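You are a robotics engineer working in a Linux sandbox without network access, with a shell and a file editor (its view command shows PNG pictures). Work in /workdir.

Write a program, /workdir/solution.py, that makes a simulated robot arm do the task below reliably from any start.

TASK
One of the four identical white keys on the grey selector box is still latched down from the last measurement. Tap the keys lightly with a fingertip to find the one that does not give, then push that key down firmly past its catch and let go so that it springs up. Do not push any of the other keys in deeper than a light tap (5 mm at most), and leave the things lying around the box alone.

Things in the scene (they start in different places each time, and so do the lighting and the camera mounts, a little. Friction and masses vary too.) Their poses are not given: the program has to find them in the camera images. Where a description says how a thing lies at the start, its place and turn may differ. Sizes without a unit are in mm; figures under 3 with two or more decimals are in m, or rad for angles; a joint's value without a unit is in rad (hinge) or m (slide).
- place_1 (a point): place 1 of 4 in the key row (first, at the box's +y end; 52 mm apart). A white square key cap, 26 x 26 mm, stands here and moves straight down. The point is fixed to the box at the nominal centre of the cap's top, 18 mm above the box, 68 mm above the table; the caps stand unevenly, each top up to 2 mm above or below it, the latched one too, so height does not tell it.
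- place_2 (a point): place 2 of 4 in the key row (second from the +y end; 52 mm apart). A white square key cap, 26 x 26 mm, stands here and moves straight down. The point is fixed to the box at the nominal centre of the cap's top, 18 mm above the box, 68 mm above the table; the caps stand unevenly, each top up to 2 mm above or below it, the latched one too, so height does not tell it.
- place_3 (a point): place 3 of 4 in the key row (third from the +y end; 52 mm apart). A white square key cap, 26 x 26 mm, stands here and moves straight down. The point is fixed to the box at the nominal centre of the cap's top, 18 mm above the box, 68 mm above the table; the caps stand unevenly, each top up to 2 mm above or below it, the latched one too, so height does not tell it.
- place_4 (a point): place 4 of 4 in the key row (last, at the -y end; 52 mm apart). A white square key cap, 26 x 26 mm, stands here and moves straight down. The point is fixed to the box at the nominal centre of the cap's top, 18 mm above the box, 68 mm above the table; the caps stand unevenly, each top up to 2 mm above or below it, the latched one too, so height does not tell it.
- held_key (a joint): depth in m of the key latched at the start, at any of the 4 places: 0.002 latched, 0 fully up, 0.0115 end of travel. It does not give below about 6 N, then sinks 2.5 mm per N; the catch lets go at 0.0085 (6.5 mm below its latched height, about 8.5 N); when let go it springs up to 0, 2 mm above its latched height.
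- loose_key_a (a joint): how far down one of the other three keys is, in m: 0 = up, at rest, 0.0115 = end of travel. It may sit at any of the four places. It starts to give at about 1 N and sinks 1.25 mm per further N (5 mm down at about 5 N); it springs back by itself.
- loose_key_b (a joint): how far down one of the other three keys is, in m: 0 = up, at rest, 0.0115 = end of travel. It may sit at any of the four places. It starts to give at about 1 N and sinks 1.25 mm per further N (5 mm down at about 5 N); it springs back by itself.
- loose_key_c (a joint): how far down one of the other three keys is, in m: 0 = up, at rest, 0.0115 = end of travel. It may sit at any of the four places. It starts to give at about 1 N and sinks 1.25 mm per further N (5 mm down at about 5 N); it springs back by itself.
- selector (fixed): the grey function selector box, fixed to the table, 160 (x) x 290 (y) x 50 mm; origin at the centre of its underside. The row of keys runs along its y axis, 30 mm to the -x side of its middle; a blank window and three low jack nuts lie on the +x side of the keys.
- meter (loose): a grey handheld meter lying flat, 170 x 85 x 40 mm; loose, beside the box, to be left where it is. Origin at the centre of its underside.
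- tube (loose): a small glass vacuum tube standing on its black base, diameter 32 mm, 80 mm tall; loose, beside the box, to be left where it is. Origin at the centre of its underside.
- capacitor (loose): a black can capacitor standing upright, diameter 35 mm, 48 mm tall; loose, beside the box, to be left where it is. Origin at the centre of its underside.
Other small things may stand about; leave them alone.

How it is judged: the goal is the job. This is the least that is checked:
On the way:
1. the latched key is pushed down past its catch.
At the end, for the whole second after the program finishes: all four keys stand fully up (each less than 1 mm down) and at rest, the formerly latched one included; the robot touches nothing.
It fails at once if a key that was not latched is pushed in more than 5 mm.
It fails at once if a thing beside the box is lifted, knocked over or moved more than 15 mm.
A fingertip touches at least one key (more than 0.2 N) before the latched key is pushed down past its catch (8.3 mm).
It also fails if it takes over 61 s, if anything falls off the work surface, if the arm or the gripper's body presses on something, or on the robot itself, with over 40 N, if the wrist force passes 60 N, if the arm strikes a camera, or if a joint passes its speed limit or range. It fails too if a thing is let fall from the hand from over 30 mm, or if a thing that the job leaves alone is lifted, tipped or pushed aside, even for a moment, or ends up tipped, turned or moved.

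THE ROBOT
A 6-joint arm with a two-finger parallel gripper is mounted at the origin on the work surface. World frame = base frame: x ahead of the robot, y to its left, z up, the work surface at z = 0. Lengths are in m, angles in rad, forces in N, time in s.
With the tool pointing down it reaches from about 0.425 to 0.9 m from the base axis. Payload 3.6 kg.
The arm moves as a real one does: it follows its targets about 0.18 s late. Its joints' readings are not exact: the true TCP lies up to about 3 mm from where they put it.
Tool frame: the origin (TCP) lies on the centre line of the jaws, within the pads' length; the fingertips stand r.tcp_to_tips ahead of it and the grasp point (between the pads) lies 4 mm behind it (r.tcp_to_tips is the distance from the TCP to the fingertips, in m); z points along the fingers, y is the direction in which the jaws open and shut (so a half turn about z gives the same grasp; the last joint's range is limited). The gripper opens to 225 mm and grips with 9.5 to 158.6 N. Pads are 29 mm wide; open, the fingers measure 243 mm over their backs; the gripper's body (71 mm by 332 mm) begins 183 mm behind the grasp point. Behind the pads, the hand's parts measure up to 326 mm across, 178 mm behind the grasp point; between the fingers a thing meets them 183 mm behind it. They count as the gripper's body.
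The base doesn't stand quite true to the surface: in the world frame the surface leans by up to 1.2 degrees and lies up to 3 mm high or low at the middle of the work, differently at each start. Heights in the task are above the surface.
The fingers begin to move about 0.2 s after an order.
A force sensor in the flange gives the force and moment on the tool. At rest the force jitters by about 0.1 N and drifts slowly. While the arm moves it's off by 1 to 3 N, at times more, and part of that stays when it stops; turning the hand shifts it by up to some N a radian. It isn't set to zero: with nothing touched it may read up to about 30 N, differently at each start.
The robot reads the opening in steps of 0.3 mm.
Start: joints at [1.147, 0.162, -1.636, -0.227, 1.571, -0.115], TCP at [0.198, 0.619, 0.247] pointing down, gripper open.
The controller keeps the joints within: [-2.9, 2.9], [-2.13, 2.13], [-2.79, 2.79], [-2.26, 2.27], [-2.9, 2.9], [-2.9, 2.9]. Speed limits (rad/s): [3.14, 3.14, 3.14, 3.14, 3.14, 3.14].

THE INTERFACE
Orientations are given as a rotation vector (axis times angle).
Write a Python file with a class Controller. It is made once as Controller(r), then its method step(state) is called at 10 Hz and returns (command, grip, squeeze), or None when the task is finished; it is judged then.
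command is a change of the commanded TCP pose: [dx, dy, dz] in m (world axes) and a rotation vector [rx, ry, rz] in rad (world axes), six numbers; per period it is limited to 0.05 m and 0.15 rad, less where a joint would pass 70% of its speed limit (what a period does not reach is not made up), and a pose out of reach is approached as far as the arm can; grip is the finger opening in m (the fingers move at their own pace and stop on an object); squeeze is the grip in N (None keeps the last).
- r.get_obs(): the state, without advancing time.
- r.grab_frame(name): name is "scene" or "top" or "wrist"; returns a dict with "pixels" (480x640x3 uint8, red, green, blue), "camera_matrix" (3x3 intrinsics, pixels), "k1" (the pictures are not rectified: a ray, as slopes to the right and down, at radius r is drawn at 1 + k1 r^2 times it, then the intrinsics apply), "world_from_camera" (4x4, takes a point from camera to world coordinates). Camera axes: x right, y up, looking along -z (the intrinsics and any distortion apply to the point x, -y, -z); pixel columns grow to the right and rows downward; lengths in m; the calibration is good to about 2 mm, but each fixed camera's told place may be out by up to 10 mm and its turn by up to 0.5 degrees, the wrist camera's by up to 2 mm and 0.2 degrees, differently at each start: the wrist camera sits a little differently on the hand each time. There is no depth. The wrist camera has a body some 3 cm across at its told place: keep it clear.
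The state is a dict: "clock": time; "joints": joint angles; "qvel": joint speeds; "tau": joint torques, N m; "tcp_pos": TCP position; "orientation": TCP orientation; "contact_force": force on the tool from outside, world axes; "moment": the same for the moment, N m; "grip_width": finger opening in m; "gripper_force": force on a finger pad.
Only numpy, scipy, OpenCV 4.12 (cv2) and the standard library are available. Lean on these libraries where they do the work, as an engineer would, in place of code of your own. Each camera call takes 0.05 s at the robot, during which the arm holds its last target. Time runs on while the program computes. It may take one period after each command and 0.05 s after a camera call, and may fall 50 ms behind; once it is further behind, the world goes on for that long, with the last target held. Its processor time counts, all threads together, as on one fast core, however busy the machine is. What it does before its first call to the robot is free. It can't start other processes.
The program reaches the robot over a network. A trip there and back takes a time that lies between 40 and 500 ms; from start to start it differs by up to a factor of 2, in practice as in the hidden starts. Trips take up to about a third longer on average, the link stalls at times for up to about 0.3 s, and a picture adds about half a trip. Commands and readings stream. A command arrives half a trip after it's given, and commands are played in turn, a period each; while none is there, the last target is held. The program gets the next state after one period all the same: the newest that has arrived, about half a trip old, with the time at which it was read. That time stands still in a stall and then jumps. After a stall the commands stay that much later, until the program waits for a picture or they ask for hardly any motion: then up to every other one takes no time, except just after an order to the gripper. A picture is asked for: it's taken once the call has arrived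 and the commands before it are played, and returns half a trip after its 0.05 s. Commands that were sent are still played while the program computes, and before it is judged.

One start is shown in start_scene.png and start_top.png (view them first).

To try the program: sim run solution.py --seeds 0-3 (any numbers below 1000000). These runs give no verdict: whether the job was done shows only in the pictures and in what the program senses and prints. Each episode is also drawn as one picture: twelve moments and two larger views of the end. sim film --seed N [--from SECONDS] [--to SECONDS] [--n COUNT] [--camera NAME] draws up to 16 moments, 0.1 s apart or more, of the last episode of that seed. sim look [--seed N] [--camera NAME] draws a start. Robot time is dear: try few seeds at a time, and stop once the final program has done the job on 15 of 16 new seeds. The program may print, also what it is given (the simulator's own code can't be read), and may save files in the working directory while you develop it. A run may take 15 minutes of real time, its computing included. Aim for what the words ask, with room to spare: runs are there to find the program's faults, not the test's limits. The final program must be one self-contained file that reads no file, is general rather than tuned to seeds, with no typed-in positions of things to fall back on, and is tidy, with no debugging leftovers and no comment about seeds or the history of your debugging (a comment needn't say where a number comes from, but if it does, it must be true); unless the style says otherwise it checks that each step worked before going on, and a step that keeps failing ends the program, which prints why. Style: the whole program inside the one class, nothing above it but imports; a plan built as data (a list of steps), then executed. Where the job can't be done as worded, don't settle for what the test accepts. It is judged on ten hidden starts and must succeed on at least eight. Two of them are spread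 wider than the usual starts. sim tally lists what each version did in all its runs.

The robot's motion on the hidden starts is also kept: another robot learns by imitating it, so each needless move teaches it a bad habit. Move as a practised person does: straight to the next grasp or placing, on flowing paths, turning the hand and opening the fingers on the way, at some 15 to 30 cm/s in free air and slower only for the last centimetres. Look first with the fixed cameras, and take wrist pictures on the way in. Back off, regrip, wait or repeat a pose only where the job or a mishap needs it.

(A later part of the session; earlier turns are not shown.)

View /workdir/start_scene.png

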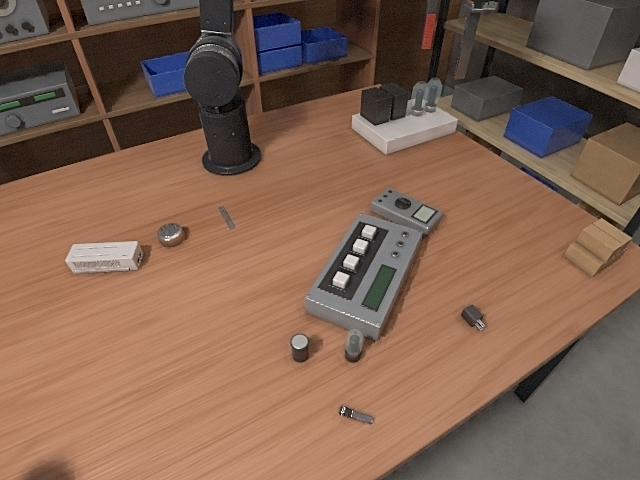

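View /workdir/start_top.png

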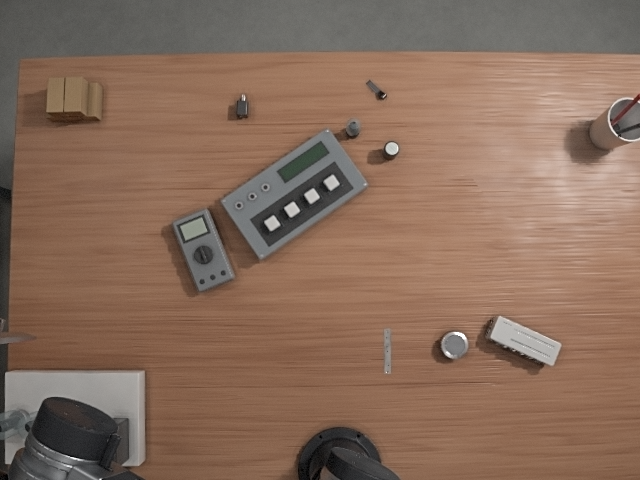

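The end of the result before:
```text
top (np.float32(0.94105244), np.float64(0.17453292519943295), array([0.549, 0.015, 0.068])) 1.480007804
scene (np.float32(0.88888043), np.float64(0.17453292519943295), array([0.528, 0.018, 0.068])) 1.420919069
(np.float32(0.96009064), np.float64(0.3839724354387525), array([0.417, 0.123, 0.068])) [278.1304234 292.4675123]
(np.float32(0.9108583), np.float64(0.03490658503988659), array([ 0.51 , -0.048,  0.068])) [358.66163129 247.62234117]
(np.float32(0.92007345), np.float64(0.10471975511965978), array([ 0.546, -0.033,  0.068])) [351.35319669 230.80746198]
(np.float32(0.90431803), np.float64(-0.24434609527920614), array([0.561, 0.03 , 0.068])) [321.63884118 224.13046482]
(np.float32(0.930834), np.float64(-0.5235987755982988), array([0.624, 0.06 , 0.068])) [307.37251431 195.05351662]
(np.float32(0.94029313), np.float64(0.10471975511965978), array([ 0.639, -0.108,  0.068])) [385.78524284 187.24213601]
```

```bash
cd /workdir; cat > probe2.py <<'E'
import numpy as np, cv2, pickle, time, glob
from scipy.spatial.transform import Rotation as R
def project(f,P):
    T=np.asarray(f['world_from_camera']);K=np.asarray(f['camera_matrix'])
    c=(P-T[:3,3])@T[:3,:3]
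    s=np.stack([c[...,0],-c[...,1]],-1)/-c[...,2:]
    s=s*(1+f['k1']*(s*s).sum(-1,keepdims=True))
    return s*K[[0,1],[0,1]]+K[:2,2]
def find(f,centre,half,res,yaws):
    a=np.arange(-half[0],half[0]+res/2,res);b=np.arange(-half[1],half[1]+res/2,res)
    P=centre+a[:,None,None]*[1,0,0]+b[None,:,None]*[0,1,0]
    im=cv2.remap(f['pixels'].min(2),project(f,P).astype(np.float32),None,cv2.INTER_LINEAR).astype(np.float32)
    h=int(.026/res);g=np.arange(-h,h+1)*res;rr=np.hypot(g[:,None],g)
    t=np.clip((.0145-rr)/.004+.5,0,1).astype(np.float32)
    s=cv2.matchTemplate(cv2.copyMakeBorder(im,h,h,h,h,cv2.BORDER_REPLICATE),t,cv2.TM_CCOEFF_NORMED)
    best=[]
    for y in yaws:
        S=[cv2.warpAffine(s,np.array([[1,0,-k*.052*np.cos(y)/res],[0,1,k*.052*np.sin(y)/res]]),s.shape[::-1]) for k in(-1.5,-.5,.5,1.5)]
        m=sum(S)/4;i=np.unravel_index(m.argmax(),m.shape);best.append((m[i],y,P[i]))
    return max(best,key=lambda b:b[0])
class Controller:
    def __init__(s,r):
        s.r=r;s.g=s.run();s.log=[];s.F={};s.tag=''
    def step(s,st):
        s.st=st
        try:c=next(s.g)
        except StopIteration:
            pickle.dump((s.F,s.log),open('d/q%d.pkl'%len(glob.glob('d/q*')),'wb'));return None
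        s.log.append(dict(st,cmd=s.p.copy(),tag=s.tag))
        return c,0.,40
    def to(s,p,rot=None):
        rot=s.R if rot is None else rot
        c=np.r_[p-s.p,(rot*s.R.inv()).as_rotvec()];s.p=np.array(p);s.R=rot;return c
    def move(s,p,rot,T):
        p0,R0=s.p,s.R;w=(rot*R0.inv()).as_rotvec();n=int(T*10)
        for i in range(1,n+1):
            u=(1-np.cos(np.pi*i/n))/2
            yield s.to(p0+(p-p0)*u,R.from_rotvec(w*u)*R0)
    def wait(s,n):
        for i in range(n):yield s.to(s.p)
    def run(s):
        s.p=s.st['tcp_pos'].copy();s.R=R.from_rotvec(s.st['orientation'])
        s.F['top']=s.r.grab_frame('top');s.F['scene']=s.r.grab_frame('scene')
        sc,y,c=find(s.F['top'],np.array([.6,0,.068]),(.4,.55),.003,np.radians(np.arange(-88,90,4)));print(sc,y,c)
        ex=np.array([np.cos(y),np.sin(y),0]);ey=np.array([-np.sin(y),np.cos(y),0])
        rot=R.from_euler('xyz',[np.pi,0,y])
        yield from s.move(c+ey*.09-ex*.015+[0,0,.08],rot,3.2)
        s.F['w0']=s.r.grab_frame('wrist');s.F['s0']=s.r.get_obs()
        yield from s.wait(10)
        s.F['w1']=s.r.grab_frame('wrist');s.F['s1']=s.r.get_obs()
        sc,y,c=find(s.F['w1'],c,(.08,.14),.001,y+np.radians(np.arange(-5,5.1,.5)));print(sc,y,c)
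        ey=np.array([-np.sin(y),np.cos(y),0])
        for k in range(4):
            s.tag='go%d'%k
            yield from s.move(c+ey*.052*(1.5-k)+[0,0,.008+.011],rot,1.0)
            yield from s.wait(8)
            s.F['k%d'%k]=s.r.grab_frame('wrist')
            f0=s.st['contact_force'][2];s.tag='dn%d'%k
            v=[.0003,.0005,.0003,.0005][k]
            while s.st['contact_force'][2]-f0<2.2 and s.p[2]>.06: yield s.to(s.p-[0,0,v])
            s.tag='hold%d'%k
            yield from s.wait(10)
            f=s.st['contact_force'][2]-f0;print(k,f,s.p)
            if f>5.5:
                s.tag='push%d'%k
                for i in range(16): yield s.to(s.p-[0,0,.0005])
                yield from s.wait(8)
                s.tag='rel%d'%k
                for i in range(20): yield s.to(s.p+[0,0,.0006])
            s.tag='up%d'%k
            yield from s.move(np.r_[s.p[:2],.087],rot,.6)
        yield from s.wait(5)
E
sim run probe2.py --seeds 0-1
cat > plot.py <<'E'
import pickle,sys,numpy as np
F,L=pickle.load(open(sys.argv[1],'rb'))
for i,l in enumerate(L):
    print(i,l['tag'],'%.2f'%l['clock'],'cmd %.2f z %.2f'%(l['cmd'][2]*1e3,l['tcp_pos'][2]*1e3),np.round((l['tcp_pos']-l['cmd'])[:2]*1e3,1),np.round(l['contact_force']-L[0]['contact_force'],2))
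E
python3 -c "import matplotlib"
```

```text
seed 0: ran (39.2 s, 0.05 s of it while the program computed)
  peaks (forces smoothed over 0.04 s; joint_speed as a share of its limit): {'wrist_N': 12.66, 'joint_speed': 0.19}
  printed:
    0.89277756 0.13962634015954636 [0.548 0.017 0.068]
    0.9036059 0.1832595714594046 [0.54  0.015 0.068]
    0 2.8772632979418873 [0.52578563 0.09169388 0.0738    ]
    1 2.8092561639354123 [0.53526188 0.04056463 0.075     ]
    2 7.065055407360067 [ 0.54473812 -0.01056463  0.0747    ]
    3 4.167476907111702 [ 0.55421437 -0.06169388  0.073     ]
seed 1: ran (39.42 s, 0.06 s of it while the program computed)
  peaks (forces smoothed over 0.04 s; joint_speed as a share of its limit): {'wrist_N': 13.69, 'joint_speed': 0.13}
  printed:
    0.8963461 0.3490658503988659 [0.407 0.146 0.068]
    0.91415393 0.3839724354387525 [0.414 0.134 0.068]
    0 6.667138450976982 [0.38478069 0.20632034 0.0759    ]
    1 3.498146522247918 [0.40426023 0.15810678 0.072     ]
    2 3.323457815879449 [0.42373977 0.10989322 0.0738    ]
    3 3.5278029310128813 [0.44321931 0.06167966 0.0715    ]
seed 0 drawn, picture: /workdir/pics/film_3_0.png
seed 1 drawn, picture: /workdir/pics/film_3_1.png
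2 run
Traceback (most recent call last):
  File "<string>", line 1, in <module>
    import matplotlib
ModuleNotFoundError: No module named 'matplotlib'
```

```bash
cd /workdir; python3 plot.py d/q0.pkl; python3 -c "
import pickle,cv2,numpy as np
np.set_printoptions(precision=4,suppress=True)
rows=[]
for q in (0,1):
  F,L=pickle.load(open(f'd/q{q}.pkl','rb'))
  rows.append(np.hstack([F[k]['pixels'][...,::-1] for k in('w0','w1','k1')]))
  for k in '01': print(F['w'+k]['world_from_camera'][:3,3],F['s'+k]['tcp_pos'],F['s'+k]['clock'])
cv2.imwrite('m.png',np.vstack(rows))"
```

View /workdir/m.png

View /workdir/pics/film_3_1.png

```text
0  0.00 cmd 245.79 z 246.03 [-0.4  0.9] [0. 0. 0.]
1  0.40 cmd 245.08 z 246.03 [-1.6  3.8] [0.13 0.09 0.25]
2  0.49 cmd 243.92 z 246.03 [-3.5  8.5] [-0.05 -0.13  0.04]
3  0.59 cmd 242.29 z 246.18 [-6.3 14.8] [-1.52  1.37  0.91]
4  0.68 cmd 240.24 z 245.46 [-9.3 20.4] [-0.45  1.2  -0.49]
5  0.80 cmd 237.77 z 244.27 [-11.1  25.2] [-0.84  0.67  0.67]
6  0.89 cmd 234.90 z 242.99 [-13.2  31. ] [-0.71  0.68  0.53]
7  1.00 cmd 231.67 z 240.91 [-14.7  35.3] [-0.46  0.04  1.52]
8  1.09 cmd 228.11 z 238.93 [-17.   41.2] [-1.9   1.36  0.76]
9  1.19 cmd 224.24 z 236.28 [-18.9  45.9] [-1.45  0.75 -0.16]
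10  1.29 cmd 220.12 z 233.24 [-20.5  50.2] [-1.18  0.42  1.9 ]
11  1.39 cmd 215.77 z 229.88 [-22.   53.9] [-0.07  1.12  0.18]
12  1.47 cmd 211.24 z 227.13 [-25.  61.] [-0.75  1.53 -0.64]
13  1.60 cmd 206.57 z 221.88 [-23.8  58.3] [-2.47  2.29 -1.06]
14  1.69 cmd 201.82 z 218.01 [-25.1  61.8] [-2.17 -0.29  0.17]
15  1.78 cmd 197.01 z 213.98 [-26.3  64.7] [-3.02  0.79  1.25]
16  1.89 cmd 192.21 z 208.98 [-26.  64.] [-2.55 -0.15  1.96]
17  1.99 cmd 187.45 z 204.28 [-26.1  64.2] [-2.62  0.11  0.29]
18  2.09 cmd 182.79 z 199.52 [-25.9  63.8] [-1.59 -0.06 -0.06]
19  2.19 cmd 178.26 z 194.72 [-25.5  62.8] [-1.1   1.7  -0.51]
20  2.30 cmd 173.91 z 189.57 [-24.2  59.6] [-1.08 -0.02  0.63]
21  2.40 cmd 169.78 z 184.86 [-23.3  57.5] [-2.38 -1.77  1.98]
22  2.50 cmd 165.92 z 180.30 [-22.2  54.7] [-2.11  0.15  0.44]
23  2.59 cmd 162.36 z 176.24 [-21.5  52.9] [-3.03  0.56  0.3 ]
24  2.68 cmd 159.13 z 172.35 [-20.6  50.4] [-3.34 -1.9   1.27]
25  2.79 cmd 156.26 z 168.05 [-18.3  44.8] [-3.91 -0.79  1.9 ]
26  2.89 cmd 153.79 z 164.35 [-16.4  40. ] [-4.32 -0.14  0.54]
27  2.99 cmd 151.73 z 161.01 [-14.3  34.9] [-4.98 -1.13 -0.11]
28  3.09 cmd 150.11 z 158.01 [-12.1  29.5] [-4.52 -0.81 -1.28]
29  3.18 cmd 148.94 z 155.59 [-10.   24.6] [-4.29 -1.06  0.02]
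30  3.29 cmd 148.24 z 153.15 [-7.2 17.8] [-3.71 -0.04 -0.58]
31  3.39 cmd 148.00 z 151.38 [-4.6 11.7] [-4.13 -1.46  0.14]
32  3.48 cmd 148.00 z 150.14 [-2.6  6.8] [-3.86 -0.72 -0.13]
33  3.74 cmd 148.00 z 148.65 [-0.1  0.9] [-4.31 -0.39  0.09]
34  3.84 cmd 148.00 z 148.56 [0.  0.5] [-4.72 -0.21 -0.02]
35  3.93 cmd 148.00 z 148.53 [0.1 0.4] [-4.95 -0.1   0.05]
36  4.03 cmd 148.00 z 148.54 [0.1 0.4] [-5.07 -0.29  0.11]
37  4.13 cmd 148.00 z 148.53 [0.1 0.4] [-4.74 -0.15 -0.06]
38  4.23 cmd 148.00 z 148.54 [0.1 0.4] [-4.75 -0.36  0.2 ]
39  4.33 cmd 148.00 z 148.52 [0.1 0.3] [-4.72 -0.02  0.04]
40  4.42 cmd 148.00 z 148.54 [0.1 0.3] [-4.72 -0.27  0.13]
41  4.53 cmd 148.00 z 148.54 [0.1 0.3] [-4.65  0.02  0.04]
42 go0 4.63 cmd 146.51 z 148.52 [-0.5  0.8] [-4.65  0.06 -0.05]
43 go0 4.86 cmd 142.18 z 148.53 [-2.1  2.2] [-4.89 -0.04  0.06]
44 go0 4.97 cmd 135.43 z 148.53 [-4.3  4.3] [-5.17 -0.57  0.17]
45 go0 5.06 cmd 126.93 z 148.27 [-6.6  6.6] [-5.45 -0.09  0.48]
46 go0 5.16 cmd 117.50 z 145.65 [-8.2  8.5] [-5.02 -1.03  1.94]
47 go0 5.26 cmd 108.07 z 139.15 [-9.7  9.6] [-5.    0.43 -0.34]
48 go0 5.36 cmd 99.57 z 130.85 [-10.3   9.8] [-4.77 -1.56  0.78]
49 go0 5.45 cmd 92.82 z 122.70 [-9.8  9.4] [-4.36 -0.66  0.3 ]
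50 go0 5.56 cmd 88.49 z 112.84 [-7.8  7.6] [-3.17 -0.8   0.96]
51 go0 5.66 cmd 87.00 z 104.36 [-5.4  5.4] [-4.19 -0.79  0.04]
52 go0 5.76 cmd 87.00 z 97.31 [-2.9  3.2] [-4.86 -0.39 -0.13]
53 go0 5.86 cmd 87.00 z 92.22 [-1.2  1.6] [-4.32 -1.07 -0.03]
54 go0 5.96 cmd 87.00 z 89.40 [-0.3  0.7] [-4.98 -0.72 -0.22]
55 go0 6.06 cmd 87.00 z 88.27 [0.  0.5] [-4.61 -0.94  0.55]
56 go0 6.16 cmd 87.00 z 87.86 [0.1 0.4] [-4.43 -0.58  0.38]
57 go0 6.26 cmd 87.00 z 87.71 [0.2 0.4] [-4.95 -0.42  0.53]
58 go0 6.36 cmd 87.00 z 87.66 [0.2 0.4] [-4.82 -0.43  0.44]
59 go0 6.45 cmd 87.00 z 87.61 [0.2 0.3] [-4.89 -0.61  0.49]
60 dn0 6.56 cmd 86.70 z 87.55 [0.1 0.3] [-4.72 -0.74  0.59]
61 dn0 6.80 cmd 86.40 z 87.54 [0.1 0.3] [-4.86 -0.45  0.36]
62 dn0 6.90 cmd 86.10 z 87.36 [-0.   0.3] [-4.78 -0.52  0.51]
63 dn0 7.00 cmd 85.80 z 87.26 [0.2 0.3] [-4.56 -0.49  0.73]
64 dn0 7.11 cmd 85.50 z 86.96 [0.2 0.3] [-4.64 -0.27  0.76]
65 dn0 7.20 cmd 85.20 z 86.69 [0.1 0.3] [-4.86 -0.73  0.56]
66 dn0 7.30 cmd 84.90 z 86.41 [0.2 0.3] [-4.76 -0.92  0.35]
67 dn0 7.40 cmd 84.60 z 86.07 [0.1 0.3] [-4.57 -0.88  0.68]
68 dn0 7.50 cmd 84.30 z 85.79 [0.1 0.3] [-4.83 -0.68  0.93]
69 dn0 7.59 cmd 84.00 z 85.52 [0.1 0.3] [-4.88 -0.79  0.6 ]
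70 dn0 7.71 cmd 83.70 z 85.16 [0.1 0.3] [-4.52 -0.66  0.74]
71 dn0 7.80 cmd 83.40 z 84.89 [0.1 0.3] [-4.81 -0.81  1.21]
72 dn0 7.90 cmd 83.10 z 84.60 [0.1 0.3] [-4.59 -0.77  0.79]
73 dn0 8.00 cmd 82.80 z 84.29 [0.1 0.3] [-4.53 -0.68  1.06]
74 dn0 8.10 cmd 82.50 z 83.99 [0.1 0.3] [-4.62 -0.8   1.01]
75 dn0 8.20 cmd 82.20 z 83.70 [0.1 0.3] [-4.32 -0.44  0.67]
76 dn0 8.29 cmd 81.90 z 83.42 [0.1 0.3] [-4.75 -0.6   1.06]
77 dn0 8.40 cmd 81.60 z 83.10 [0.1 0.3] [-4.34 -0.8   0.97]
78 dn0 8.50 cmd 81.30 z 82.78 [0.1 0.3] [-4.36 -0.73  0.84]
79 dn0 8.61 cmd 81.00 z 82.45 [0.1 0.3] [-4.61 -0.56  0.77]
80 dn0 8.70 cmd 80.70 z 82.20 [0.1 0.3] [-4.69 -0.69  0.67]
81 dn0 8.80 cmd 80.40 z 81.88 [0.1 0.3] [-4.72 -0.71  0.59]
82 dn0 8.90 cmd 80.10 z 81.59 [0.1 0.3] [-4.73 -0.72  0.87]
83 dn0 9.01 cmd 79.80 z 81.25 [0.1 0.3] [-4.88 -0.72  0.56]
84 dn0 9.10 cmd 79.50 z 81.00 [0.1 0.3] [-4.71 -0.78  0.65]
85 dn0 9.21 cmd 79.20 z 80.67 [0.1 0.3] [-4.65 -0.84  0.98]
86 dn0 9.31 cmd 78.90 z 80.38 [0.1 0.3] [-4.58 -0.56  0.68]
87 dn0 9.40 cmd 78.60 z 80.10 [0.1 0.3] [-4.69 -0.66  0.53]
88 dn0 9.50 cmd 78.30 z 79.79 [0.1 0.3] [-4.59 -0.66  0.57]
89 dn0 9.60 cmd 78.00 z 79.50 [0.1 0.3] [-4.54 -0.54  0.89]
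90 dn0 9.70 cmd 77.70 z 79.22 [0.1 0.3] [-4.45 -0.67  0.94]
91 dn0 9.81 cmd 77.40 z 78.89 [0.1 0.3] [-4.51 -0.82  1.07]
92 dn0 9.90 cmd 77.10 z 78.59 [0.1 0.3] [-4.78 -0.79  0.76]
93 dn0 10.00 cmd 76.80 z 78.31 [0.1 0.3] [-4.64 -0.64  0.56]
94 dn0 10.10 cmd 76.50 z 78.00 [0.1 0.3] [-4.61 -0.69  0.58]
95 dn0 10.20 cmd 76.20 z 77.67 [0.1 0.3] [-4.4  -0.84  1.02]
96 dn0 10.30 cmd 75.90 z 77.39 [0.2 0.1] [-4.56 -0.89  1.17]
97 hold0 10.41 cmd 75.90 z 77.16 [0.2 0.1] [-8.69 -1.12  7.04]
98 hold0 10.50 cmd 75.90 z 76.92 [0.2 0.1] [-8.72 -1.13  7.07]
99 hold0 10.61 cmd 75.90 z 76.66 [0.2 0.1] [-8.65 -0.94  6.95]
100 hold0 10.71 cmd 75.90 z 76.61 [0.3 0.1] [-8.73 -1.04  7.07]
101 hold0 10.80 cmd 75.90 z 76.57 [0.3 0.1] [-8.94 -1.1   7.11]
102 hold0 10.90 cmd 75.90 z 76.52 [0.2 0.1] [-8.78 -1.1   7.26]
103 hold0 11.00 cmd 75.90 z 76.51 [0.2 0.1] [-8.87 -1.3   7.06]
104 hold0 11.10 cmd 75.90 z 76.51 [0.2 0.1] [-8.79 -1.12  7.24]
105 hold0 11.20 cmd 75.90 z 76.51 [0.2 0.1] [-8.69 -1.11  7.13]
106 hold0 11.31 cmd 75.90 z 76.50 [0.2 0.1] [-8.85 -1.07  7.11]
107 push0 11.40 cmd 75.40 z 76.52 [0.2 0.1] [-8.73 -1.06  7.26]
108 push0 11.51 cmd 74.90 z 76.52 [0.2 0.1] [-8.77 -1.15  7.11]
109 push0 11.60 cmd 74.40 z 76.53 [0.2 0.1] [-10.13  -1.42   6.8 ]
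110 push0 11.71 cmd 73.90 z 76.08 [0.3 0.1] [-9.16 -1.39  7.05]
111 push0 11.80 cmd 73.40 z 75.64 [0.2 0.1] [-9.22 -1.1   7.3 ]
112 push0 11.90 cmd 72.90 z 75.16 [0.2 0.1] [-9.48 -0.99  7.83]
113 push0 12.01 cmd 72.40 z 74.61 [0.2 0.1] [-9.22 -1.62  7.8 ]
114 push0 12.11 cmd 71.90 z 74.11 [0.2 0.1] [-9.78 -1.35  7.83]
115 push0 12.19 cmd 71.40 z 73.68 [0.2 0.1] [-10.02  -1.02   8.37]
116 push0 12.30 cmd 70.90 z 73.17 [0.2 0.1] [-9.98 -0.94  8.73]
117 push0 12.40 cmd 70.40 z 72.65 [0.2 0.1] [-10.28  -1.46   8.97]
118 push0 12.50 cmd 69.90 z 72.12 [0.1 0.1] [-10.61  -0.95   9.24]
119 push0 12.60 cmd 69.40 z 71.63 [0.2 0.1] [-10.79  -0.93   9.56]
120 push0 12.70 cmd 68.90 z 71.15 [0.2 0.1] [-11.07  -0.92  10.06]
121 push0 12.80 cmd 68.40 z 70.65 [0.2 0.1] [-10.9   -0.88   9.53]
122 push0 12.91 cmd 67.90 z 70.09 [0.1 0.1] [-10.89  -0.88   9.47]
123 push0 13.01 cmd 67.90 z 69.59 [0.1 0.1] [-11.33  -1.33   9.95]
124 push0 13.10 cmd 67.90 z 69.13 [0.2 0.1] [-11.4   -0.87   9.97]
125 push0 13.20 cmd 67.90 z 68.74 [0.1 0.1] [-11.58  -1.13  10.15]
126 push0 13.30 cmd 67.90 z 68.56 [0.1 0.1] [-11.63  -0.77  10.32]
127 push0 13.41 cmd 67.90 z 68.52 [0.1 0.2] [-11.62  -1.08  10.07]
128 push0 13.51 cmd 67.90 z 68.47 [0.1 0.1] [-11.66  -0.86  10.45]
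129 push0 13.60 cmd 67.90 z 68.49 [0.1 0.1] [-11.5   -0.88  10.33]
130 push0 13.70 cmd 67.90 z 68.48 [0.1 0.1] [-11.64  -0.93  10.13]
131 rel0 13.80 cmd 68.50 z 68.50 [0.1 0.1] [-11.58  -0.85  10.3 ]
132 rel0 13.90 cmd 69.10 z 68.53 [0.2 0.1] [-11.57  -0.82  10.24]
133 rel0 14.01 cmd 69.70 z 68.51 [0.1 0.1] [-11.54  -0.91  10.15]
134 rel0 14.11 cmd 70.30 z 68.47 [0.1 0.1] [-11.59  -1.01  10.34]
135 rel0 14.20 cmd 70.90 z 68.48 [0.1 0.1] [-11.5   -0.84  10.16]
136 rel0 14.30 cmd 71.50 z 68.47 [0.1 0.1] [-11.52  -0.95  10.25]
137 rel0 14.41 cmd 72.10 z 68.34 [-0.1  0. ] [-1.34  2.57  9.91]
138 rel0 14.50 cmd 72.70 z 68.48 [-0.3 -0. ] [4.55 4.51 9.5 ]
139 rel0 14.60 cmd 73.30 z 68.66 [-0.8 -0.2] [4.28 2.48 8.65]
140 rel0 14.71 cmd 73.90 z 69.28 [-0.8 -0.2] [4.43 2.33 9.17]
141 rel0 14.81 cmd 74.50 z 69.86 [-0.8 -0.3] [4.66 2.05 8.63]
142 rel0 14.90 cmd 75.10 z 70.43 [-0.7 -0.2] [4.73 2.21 8.52]
143 rel0 15.00 cmd 75.70 z 70.96 [-0.8 -0.2] [4.56 1.67 8.33]
144 rel0 15.10 cmd 76.30 z 71.47 [-0.9 -0.3] [4.3  1.2  8.21]
145 rel0 15.20 cmd 76.90 z 72.00 [-1.  -0.3] [3.85 1.11 7.65]
146 rel0 15.31 cmd 77.50 z 72.61 [-1.  -0.3] [3.91 1.52 7.15]
147 rel0 15.41 cmd 78.10 z 73.11 [-1.1 -0.4] [3.67 1.06 7.24]
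148 rel0 15.50 cmd 78.70 z 73.64 [-1.1 -0.4] [3.78 1.01 6.92]
149 rel0 15.53 cmd 79.30 z 73.77 [-1.2 -0.4] [3.26 1.13 6.83]
150 rel0 15.71 cmd 79.90 z 74.70 [-1.3 -0.4] [2.84 1.   6.28]
151 up0 15.80 cmd 80.38 z 75.14 [-1.4 -0.5] [2.53 0.82 6.11]
152 up0 15.90 cmd 81.68 z 75.69 [-1.5 -0.5] [2.44 0.83 5.83]
153 up0 16.00 cmd 83.45 z 76.17 [-1.6 -0.5] [2.08 0.44 5.85]
154 up0 16.11 cmd 85.23 z 76.86 [-1.7 -0.5] [1.43 0.06 5.41]
155 up0 16.20 cmd 86.52 z 77.79 [-1.8 -0.6] [1.05 0.67 5.21]
156 up0 16.30 cmd 87.00 z 79.15 [-2.  -0.7] [0.86 0.9  4.77]
157 go1 16.40 cmd 87.00 z 79.63 [-4.2 -0. ] [-5.03 -0.96 -1.05]
158 go1 16.49 cmd 87.00 z 82.09 [-4.7  3.7] [-4.96 -0.77 -0.06]
159 go1 16.60 cmd 87.00 z 84.80 [-5.3  9.3] [-4.7  -0.49  0.14]
160 go1 16.70 cmd 87.00 z 86.15 [-6.8 15. ] [-5.   -0.12  0.24]
161 go1 16.80 cmd 87.00 z 86.86 [-8.2 19.7] [-4.99 -0.02  0.14]
162 go1 16.91 cmd 87.00 z 87.43 [-8.7 22.2] [-4.41 -0.34 -0.04]
163 go1 17.01 cmd 87.00 z 87.98 [-8.3 23. ] [-4.55 -0.38  0.55]
164 go1 17.10 cmd 87.00 z 88.40 [-7.4 22. ] [-4.9   0.14  0.03]
165 go1 17.20 cmd 87.00 z 88.76 [-5.4 18.4] [-4.76  0.04 -0.6 ]
166 go1 17.31 cmd 87.00 z 88.97 [-2.8 12.4] [-3.94 -1.08 -0.68]
167 go1 17.40 cmd 87.00 z 89.05 [-0.7  7.4] [-4.52 -1.44 -0.26]
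168 go1 17.50 cmd 87.00 z 89.06 [0.8 3.6] [-4.19 -0.75 -0.04]
169 go1 17.60 cmd 87.00 z 89.08 [1.7 1.6] [-4.62 -0.71  0.45]
170 go1 17.71 cmd 87.00 z 88.80 [1.6 0.7] [-4.42 -0.   -0.07]
171 go1 17.81 cmd 87.00 z 88.20 [1.  0.3] [-4.57 -0.25  0.38]
172 go1 17.91 cmd 87.00 z 87.89 [0.6 0.2] [-4.32 -0.2   0.43]
173 go1 18.01 cmd 87.00 z 87.74 [0.4 0.1] [-4.57 -0.22  0.42]
174 go1 18.10 cmd 87.00 z 87.64 [0.3 0.1] [-4.28 -0.29  0.48]
175 dn1 18.20 cmd 86.50 z 87.57 [0.2 0.1] [-4.42 -0.36  0.59]
176 dn1 18.49 cmd 86.00 z 87.57 [0.2 0.1] [-4.56 -0.39  0.64]
177 dn1 18.60 cmd 85.50 z 87.42 [0.1 0. ] [-4.66 -0.38  0.6 ]
178 dn1 18.69 cmd 85.00 z 87.08 [-0.4 -0.1] [-4.04 -0.73  0.58]
179 dn1 18.80 cmd 84.50 z 86.58 [-1.  -0.2] [-4.2  -0.66  0.43]
180 dn1 18.90 cmd 84.00 z 86.38 [-1.1 -0.2] [-4.51 -1.14  0.44]
181 dn1 18.99 cmd 83.50 z 86.89 [-0.1 -0. ] [-4.42 -0.93  0.86]
182 dn1 19.10 cmd 83.00 z 86.12 [0.1 0. ] [-4.46 -0.68  0.25]
183 dn1 19.20 cmd 82.50 z 85.21 [0.1 0.1] [-4.71 -0.91  0.55]
184 dn1 19.29 cmd 82.00 z 84.45 [0.  0.3] [-4.17 -0.83  0.09]
185 dn1 19.39 cmd 81.50 z 83.76 [0.  0.3] [-4.04 -1.12  0.26]
186 dn1 19.49 cmd 81.00 z 83.19 [0.1 0.3] [-4.27 -0.96  0.59]
187 dn1 19.60 cmd 80.50 z 82.60 [0.1 0.3] [-4.52 -1.01  0.75]
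188 dn1 19.70 cmd 80.00 z 82.09 [0.1 0.3] [-4.77 -1.18  0.76]
189 dn1 19.79 cmd 79.50 z 81.64 [0.1 0.3] [-4.34 -1.12  0.35]
190 dn1 19.90 cmd 79.00 z 81.07 [0.1 0.3] [-4.68 -0.86  0.28]
191 dn1 20.00 cmd 78.50 z 80.58 [0.1 0.3] [-4.64 -0.79  0.48]
192 dn1 20.09 cmd 78.00 z 80.15 [0.1 0.3] [-4.64 -0.78  0.27]
193 dn1 20.19 cmd 77.50 z 79.65 [0.1 0.3] [-4.77 -0.66  0.57]
194 dn1 20.28 cmd 77.00 z 79.19 [0.1 0.3] [-4.85 -0.77  0.47]
195 dn1 20.39 cmd 76.50 z 78.64 [0.1 0.3] [-4.41 -0.88  0.66]
196 dn1 20.50 cmd 76.00 z 78.09 [0.1 0.3] [-4.41 -0.73  0.36]
197 dn1 20.60 cmd 75.50 z 77.61 [0.1 0.3] [-4.69 -0.88  0.45]
198 dn1 20.69 cmd 75.00 z 77.15 [0.1 0.3] [-4.54 -1.2   0.79]
199 dn1 20.79 cmd 74.50 z 76.64 [0.1 0.3] [-4.64 -0.81  1.04]
200 dn1 20.90 cmd 74.00 z 76.11 [0.1 0.3] [-4.67 -1.58  0.46]
201 dn1 21.00 cmd 73.50 z 75.59 [0.1 0.3] [-4.83 -0.77  1.53]
202 dn1 21.09 cmd 73.00 z 75.18 [0.1 0.3] [-5.18 -1.13  1.79]
203 dn1 21.19 cmd 72.50 z 74.69 [0.1 0.3] [-5.4  -0.93  2.05]
204 dn1 21.28 cmd 72.00 z 74.26 [0.1 0.4] [-5.49 -0.95  2.38]
205 hold1 21.39 cmd 72.00 z 73.69 [0.1 0.3] [-6.23 -1.02  3.06]
206 hold1 21.50 cmd 72.00 z 73.16 [0.1 0.3] [-6.71 -0.94  3.55]
207 hold1 21.59 cmd 72.00 z 72.78 [0.1 0.3] [-6.37 -0.87  3.83]
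208 hold1 21.69 cmd 72.00 z 72.60 [0.1 0.3] [-6.71 -0.66  4.12]
209 hold1 21.80 cmd 72.00 z 72.53 [0.1 0.3] [-6.69 -0.85  4.15]
210 hold1 21.89 cmd 72.00 z 72.52 [0.1 0.3] [-6.8  -0.95  3.91]
211 hold1 22.00 cmd 72.00 z 72.54 [0.1 0.3] [-6.69 -0.95  4.19]
212 hold1 22.09 cmd 72.00 z 72.52 [0.1 0.3] [-6.87 -0.85  4.06]
213 hold1 22.18 cmd 72.00 z 72.54 [0.1 0.3] [-6.81 -0.78  4.22]
214 hold1 22.29 cmd 72.00 z 72.50 [0.1 0.3] [-6.73 -0.95  4.14]
215 up1 22.39 cmd 73.00 z 72.54 [0.1 0.3] [-6.71 -0.96  4.09]
216 up1 22.48 cmd 75.75 z 72.52 [0.1 0.3] [-6.59 -0.82  4.05]
217 up1 22.59 cmd 79.50 z 72.54 [0.1 0.3] [-6.82 -0.88  4.22]
218 up1 22.69 cmd 83.25 z 72.52 [0.1 0.3] [-5.98 -1.02  5.  ]
219 up1 22.79 cmd 86.00 z 72.24 [-2.3 -0.2] [-1.73 -0.32  2.16]
220 up1 22.89 cmd 87.00 z 75.27 [-2.9 -0.3] [-2.82 -0.25  0.75]
221 go2 23.00 cmd 87.00 z 79.89 [-2.7  1. ] [-4.53 -0.5   0.62]
222 go2 23.09 cmd 87.00 z 83.51 [-3.1  4.7] [-4.68  0.1  -0.22]
223 go2 23.19 cmd 87.00 z 85.81 [-4.5  9.9] [-4.23 -0.58  0.27]
224 go2 23.30 cmd 87.00 z 86.82 [-6.4 15.3] [-4.68  0.15  0.61]
225 go2 23.40 cmd 87.00 z 87.17 [-8.  19.7] [-5.05 -0.32  0.34]
226 go2 23.48 cmd 87.00 z 87.37 [-9.3 23.3] [-4.86 -0.35 -0.16]
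227 go2 23.59 cmd 87.00 z 87.77 [-9.2 23.6] [-5.12 -0.27  0.88]
228 go2 23.69 cmd 87.00 z 88.26 [-8.3 22. ] [-4.43 -0.09 -0.01]
229 go2 23.79 cmd 87.00 z 88.87 [-6.6 18.3] [-4.28 -1.26  0.69]
230 go2 23.90 cmd 87.00 z 89.36 [-4.1 12.3] [-4.69 -0.81  1.21]
231 go2 23.99 cmd 87.00 z 88.81 [-2.5  7.3] [-3.8  0.6  0.5]
232 go2 24.09 cmd 87.00 z 88.14 [-1.3  3.4] [-4.69 -0.74  0.23]
233 go2 24.19 cmd 87.00 z 87.59 [-0.9  1.3] [-4.57 -0.86  0.96]
234 go2 24.29 cmd 87.00 z 87.33 [-0.7  0.6] [-4.47 -0.59  0.63]
235 go2 24.40 cmd 87.00 z 87.16 [-0.6  0.3] [-4.55 -0.33  0.36]
236 go2 24.48 cmd 87.00 z 87.07 [-0.7  0.3] [-4.54 -0.19  0.37]
237 go2 24.60 cmd 87.00 z 87.04 [-0.7  0.3] [-4.78 -0.24  0.39]
238 go2 24.69 cmd 87.00 z 87.04 [-0.6  0.2] [-4.7  -0.23  0.32]
239 dn2 24.80 cmd 86.70 z 87.24 [-0.3  0.3] [-4.48 -0.13  0.32]
240 dn2 25.02 cmd 86.40 z 87.43 [-0.   0.3] [-4.51 -0.4   0.44]
241 dn2 25.12 cmd 86.10 z 87.55 [0.2 0.3] [-4.57 -0.4   0.31]
242 dn2 25.22 cmd 85.80 z 87.58 [0.4 0.3] [-4.65 -0.16  0.19]
243 dn2 25.33 cmd 85.50 z 87.46 [0.8 0.3] [-4.5  -0.41  0.47]
244 dn2 25.43 cmd 85.20 z 87.47 [1.1 0.4] [-4.96 -0.33  0.59]
245 dn2 25.53 cmd 84.90 z 87.47 [1.5 0.4] [-4.49 -0.58  0.08]
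246 dn2 25.62 cmd 84.60 z 87.50 [1.9 0.4] [-4.52 -0.66  0.16]
247 dn2 25.73 cmd 84.30 z 87.50 [2.2 0.5] [-4.49 -0.63  0.28]
248 dn2 25.82 cmd 84.00 z 87.51 [2.6 0.5] [-4.57 -0.61  0.46]
249 dn2 25.93 cmd 83.70 z 87.03 [2.4 0.5] [-4.1  -0.25  0.59]
250 dn2 26.03 cmd 83.40 z 85.87 [1.3 0.4] [-4.4  -1.01  0.54]
251 dn2 26.12 cmd 83.10 z 85.26 [0.9 0.3] [-4.4  -1.04  0.11]
252 dn2 26.23 cmd 82.80 z 84.68 [0.6 0.3] [-4.25 -0.67  0.29]
253 dn2 26.32 cmd 82.50 z 84.22 [0.4 0.3] [-4.02 -0.59  0.4 ]
254 dn2 26.43 cmd 82.20 z 83.86 [0.3 0.3] [-4.47 -0.84  0.34]
255 dn2 26.52 cmd 81.90 z 83.48 [0.2 0.3] [-4.51 -0.82  0.29]
256 dn2 26.63 cmd 81.60 z 83.18 [0.2 0.3] [-4.45 -0.78  0.45]
257 dn2 26.73 cmd 81.30 z 82.84 [0.2 0.3] [-4.62 -0.92  0.72]
258 dn2 26.80 cmd 81.00 z 82.64 [0.2 0.3] [-4.67 -1.07  0.75]
259 dn2 26.80 cmd 80.70 z 82.64 [0.2 0.3] [-4.67 -1.07  0.75]
260 dn2 27.02 cmd 80.40 z 82.00 [0.1 0.3] [-4.43 -0.7   0.42]
261 dn2 27.12 cmd 80.10 z 81.79 [0.1 0.3] [-4.36 -0.83  0.7 ]
262 dn2 27.23 cmd 79.80 z 81.56 [0.2 0.3] [-4.34 -0.95  0.39]
263 dn2 27.32 cmd 79.50 z 81.25 [0.1 0.3] [-4.37 -0.83  0.32]
264 dn2 27.43 cmd 79.20 z 80.96 [0.1 0.3] [-4.35 -0.73  0.5 ]
265 dn2 27.52 cmd 78.90 z 80.71 [0.1 0.3] [-4.46 -0.99  0.55]
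266 dn2 27.62 cmd 78.60 z 80.37 [0.1 0.3] [-4.46 -0.85  0.6 ]
267 dn2 27.73 cmd 78.30 z 80.06 [0.1 0.3] [-4.47 -0.63  0.41]
268 dn2 27.83 cmd 78.00 z 79.75 [0.1 0.3] [-4.32 -0.65  0.71]
269 dn2 27.92 cmd 77.70 z 79.48 [0.1 0.3] [-4.66 -0.66  0.51]
270 dn2 28.02 cmd 77.40 z 79.19 [0.2 0.3] [-4.38 -0.45  0.53]
271 dn2 28.12 cmd 77.10 z 78.85 [0.1 0.3] [-4.32 -0.71  0.69]
272 dn2 28.23 cmd 76.80 z 78.58 [0.1 0.3] [-4.13 -0.67  0.7 ]
273 dn2 28.33 cmd 76.50 z 78.25 [0.1 0.3] [-4.02 -1.02  0.44]
274 dn2 28.43 cmd 76.20 z 77.95 [0.1 0.3] [-4.46 -1.06  0.32]
275 dn2 28.52 cmd 75.90 z 77.69 [0.1 0.3] [-4.23 -0.88  0.79]
276 dn2 28.62 cmd 75.60 z 77.38 [0.1 0.3] [-4.36 -1.01  0.34]
277 dn2 28.73 cmd 75.30 z 77.08 [0.2 0.3] [-5.29 -0.82  1.45]
278 dn2 28.82 cmd 75.00 z 76.81 [0.2 0.3] [-4.99 -0.78  1.61]
279 dn2 28.92 cmd 74.70 z 76.50 [0.1 0.3] [-5.22 -0.85  1.78]
280 dn2 29.02 cmd 74.40 z 76.21 [0.2 0.3] [-5.1  -0.73  2.01]
281 dn2 29.12 cmd 74.10 z 75.89 [0.2 0.3] [-5.39 -0.4   2.29]
282 dn2 29.23 cmd 73.80 z 75.57 [0.1 0.3] [-6.03 -0.32  2.47]
283 hold2 29.32 cmd 73.80 z 75.28 [0.1 0.3] [-6.18 -0.91  2.63]
284 hold2 29.43 cmd 73.80 z 74.97 [0.1 0.3] [-6.16 -0.63  3.23]
285 hold2 29.53 cmd 73.80 z 74.67 [0.1 0.3] [-6.   -0.66  3.38]
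286 hold2 29.62 cmd 73.80 z 74.44 [0.1 0.3] [-6.32 -0.67  3.53]
287 hold2 29.73 cmd 73.80 z 74.35 [0.1 0.3] [-6.43 -0.52  3.62]
288 hold2 29.82 cmd 73.80 z 74.35 [0.2 0.3] [-6.37 -0.8   3.68]
289 hold2 29.93 cmd 73.80 z 74.32 [0.1 0.3] [-6.57 -0.77  3.64]
290 hold2 30.03 cmd 73.80 z 74.31 [0.1 0.3] [-6.56 -0.6   3.65]
291 hold2 30.12 cmd 73.80 z 74.33 [0.1 0.3] [-6.44 -0.69  3.84]
292 hold2 30.23 cmd 73.80 z 74.32 [0.1 0.3] [-6.63 -0.63  3.74]
293 up2 30.32 cmd 74.68 z 74.32 [0.1 0.3] [-6.56 -0.64  3.65]
294 up2 30.43 cmd 77.10 z 74.33 [0.1 0.3] [-6.38 -0.97  3.68]
295 up2 30.52 cmd 80.40 z 74.34 [0.2 0.3] [-6.5  -0.74  3.71]
296 up2 30.62 cmd 83.70 z 74.34 [0.1 0.3] [-6.34 -0.7   4.2 ]
297 up2 30.73 cmd 86.12 z 73.87 [-2.3  0.1] [-1.75 -0.24  1.95]
298 up2 30.82 cmd 87.00 z 76.21 [-3.  0.] [-3.29 -1.52  1.57]
299 go3 30.93 cmd 87.00 z 80.64 [-2.8  1.3] [-4.22 -1.21 -0.42]
300 go3 31.02 cmd 87.00 z 83.64 [-3.2  4.7] [-4.54 -1.28 -0.16]
301 go3 31.12 cmd 87.00 z 85.94 [-4.5  9.9] [-4.48 -0.68  0.02]
302 go3 31.23 cmd 87.00 z 86.81 [-6.4 15.3] [-4.8   0.08  0.49]
303 go3 31.32 cmd 87.00 z 87.39 [-7.9 19.7] [-5.34  0.27 -0.06]
304 go3 31.42 cmd 87.00 z 88.26 [-8.8 22.9] [-4.85 -0.31  1.17]
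305 go3 31.52 cmd 87.00 z 89.53 [-8.3 23. ] [-4.36  0.82  0.4 ]
306 go3 31.62 cmd 87.00 z 89.28 [-7.9 21.3] [-4.41 -0.52 -0.7 ]
307 go3 31.73 cmd 87.00 z 88.40 [-7.1 17.6] [-5.36 -1.05  1.25]
308 go3 31.82 cmd 87.00 z 87.61 [-5.5 12.2] [-4.88 -0.57  0.83]
309 go3 31.93 cmd 87.00 z 87.05 [-3.7  6.8] [-4.3  -1.13 -0.45]
310 go3 32.02 cmd 87.00 z 86.80 [-2.4  3.2] [-4.85 -1.12 -0.38]
311 go3 32.13 cmd 87.00 z 87.16 [-0.9  1.2] [-4.61 -1.    0.1 ]
312 go3 32.23 cmd 87.00 z 87.25 [-0.5  0.6] [-4.97 -0.85  0.13]
313 go3 32.33 cmd 87.00 z 87.34 [-0.2  0.4] [-5.05 -0.61  0.39]
314 go3 32.42 cmd 87.00 z 87.40 [-0.1  0.3] [-4.85 -0.33  0.18]
315 go3 32.52 cmd 87.00 z 87.44 [-0.   0.3] [-4.72 -0.4   0.44]
316 go3 32.63 cmd 87.00 z 87.46 [0.  0.3] [-4.98 -0.57  0.38]
317 dn3 32.73 cmd 86.50 z 87.52 [0.1 0.3] [-5.02 -0.7   0.3 ]
318 dn3 32.95 cmd 86.00 z 87.52 [0.1 0.3] [-5.16 -0.4   0.57]
319 dn3 33.05 cmd 85.50 z 87.52 [0.3 0.2] [-5.   -0.49  0.6 ]
320 dn3 33.14 cmd 85.00 z 87.49 [0.7 0.2] [-5.27 -0.56  0.28]
321 dn3 33.25 cmd 84.50 z 87.50 [1.3 0.2] [-4.92 -0.78  0.79]
322 dn3 33.36 cmd 84.00 z 87.46 [1.9 0.2] [-5.1  -0.6   0.46]
323 dn3 33.45 cmd 83.50 z 87.43 [2.4 0.2] [-4.62 -0.6   0.44]
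324 dn3 33.54 cmd 83.00 z 87.45 [3.  0.1] [-5.38 -0.15  0.43]
325 dn3 33.65 cmd 82.50 z 86.68 [2.7 0.2] [-4.61 -0.39  0.71]
326 dn3 33.76 cmd 82.00 z 85.23 [1.6 0.2] [-4.59 -0.65 -0.13]
327 dn3 33.85 cmd 81.50 z 84.33 [1.  0.2] [-4.13 -0.63  0.56]
328 dn3 33.95 cmd 81.00 z 83.53 [0.6 0.2] [-4.5  -1.05  0.39]
329 dn3 34.05 cmd 80.50 z 82.88 [0.4 0.2] [-4.5  -1.05  0.49]
330 dn3 34.15 cmd 80.00 z 82.27 [0.3 0.2] [-4.42 -0.78  0.4 ]
331 dn3 34.25 cmd 79.50 z 81.72 [0.2 0.2] [-4.52 -0.9   0.85]
332 dn3 34.34 cmd 79.00 z 81.25 [0.2 0.2] [-4.69 -1.06  0.62]
333 dn3 34.46 cmd 78.50 z 80.68 [0.2 0.2] [-4.59 -0.87  0.75]
334 dn3 34.56 cmd 78.00 z 80.15 [0.2 0.2] [-4.44 -0.9   0.96]
335 dn3 34.64 cmd 77.50 z 79.74 [0.2 0.2] [-4.39 -0.78  1.05]
336 dn3 34.74 cmd 77.00 z 79.24 [0.1 0.2] [-4.65 -0.81  0.62]
337 dn3 34.85 cmd 76.50 z 78.67 [0.1 0.3] [-4.5  -0.95  0.57]
338 dn3 34.96 cmd 76.00 z 78.16 [0.1 0.2] [-4.42 -1.13  0.85]
339 dn3 35.05 cmd 75.50 z 77.64 [0.1 0.3] [-4.43 -1.    0.63]
340 dn3 35.15 cmd 75.00 z 77.15 [0.1 0.2] [-4.31 -0.97  0.86]
341 dn3 35.26 cmd 74.50 z 76.64 [0.1 0.3] [-4.55 -0.82  0.66]
342 dn3 35.36 cmd 74.00 z 76.11 [0.1 0.2] [-4.58 -0.61  0.62]
343 dn3 35.46 cmd 73.50 z 75.63 [0.1 0.2] [-4.51 -0.66  1.01]
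344 dn3 35.56 cmd 73.00 z 75.16 [0.2 0.2] [-4.45 -0.91  0.89]
345 dn3 35.65 cmd 72.50 z 74.68 [0.1 0.2] [-4.91 -1.04  1.33]
346 dn3 35.75 cmd 72.00 z 74.21 [0.2 0.2] [-5.29 -0.78  2.11]
347 dn3 35.86 cmd 71.50 z 73.64 [0.1 0.3] [-5.79 -0.49  2.49]
348 hold3 35.95 cmd 71.50 z 73.20 [0.1 0.2] [-6.15 -0.8   3.19]
349 hold3 36.06 cmd 71.50 z 72.70 [0.2 0.3] [-6.18 -0.65  3.24]
350 hold3 36.15 cmd 71.50 z 72.28 [0.1 0.3] [-6.51 -0.63  3.21]
351 hold3 36.25 cmd 71.50 z 72.10 [0.1 0.3] [-6.68 -0.64  3.54]
352 hold3 36.35 cmd 71.50 z 72.08 [0.2 0.3] [-6.78 -0.65  3.71]
353 hold3 36.45 cmd 71.50 z 72.05 [0.1 0.2] [-6.84 -0.67  3.83]
354 hold3 36.55 cmd 71.50 z 72.03 [0.1 0.2] [-6.86 -0.65  3.74]
355 hold3 36.65 cmd 71.50 z 72.02 [0.1 0.2] [-6.68 -0.52  3.66]
356 hold3 36.75 cmd 71.50 z 72.04 [0.2 0.3] [-6.71 -0.73  3.87]
357 hold3 36.85 cmd 71.50 z 72.05 [0.2 0.2] [-6.55 -0.57  3.83]
358 up3 36.94 cmd 72.54 z 72.00 [0.1 0.2] [-6.97 -0.53  3.83]
359 up3 37.05 cmd 75.38 z 72.03 [0.1 0.3] [-6.66 -0.68  3.83]
360 up3 37.14 cmd 79.25 z 72.04 [0.2 0.3] [-6.64 -0.63  3.86]
361 up3 37.25 cmd 83.12 z 72.01 [0.1 0.2] [-6.1  -0.53  4.58]
362 up3 37.34 cmd 85.96 z 71.65 [-2.2  0.3] [-1.53 -0.19  1.57]
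363 up3 37.45 cmd 87.00 z 74.87 [-3.1  0.3] [-3.81 -0.68  0.91]
364 up3 37.55 cmd 87.00 z 79.34 [-2.4  0.3] [-4.38 -0.38 -0.06]
365 up3 37.65 cmd 87.00 z 83.44 [-1.2  0.3] [-3.96 -0.57  0.37]
366 up3 37.76 cmd 87.00 z 85.91 [-0.5  0.3] [-4.13 -0.87 -0.05]
367 up3 37.85 cmd 87.00 z 86.77 [-0.3  0.2] [-4.77 -0.78  0.21]
368 up3 37.96 cmd 87.00 z 87.19 [-0.1  0.2] [-4.76 -0.5   0.16]
[0.4402 0.281  0.4365] [0.3614 0.2276 0.1489] 3.6333
[0.4421 0.2768 0.4356] [0.3622 0.2258 0.1485] 4.7583
[0.6055 0.1432 0.4362] [0.5189 0.1065 0.1487] 3.7167
[0.6094 0.1376 0.4356] [0.5207 0.1043 0.1485] 4.875
```

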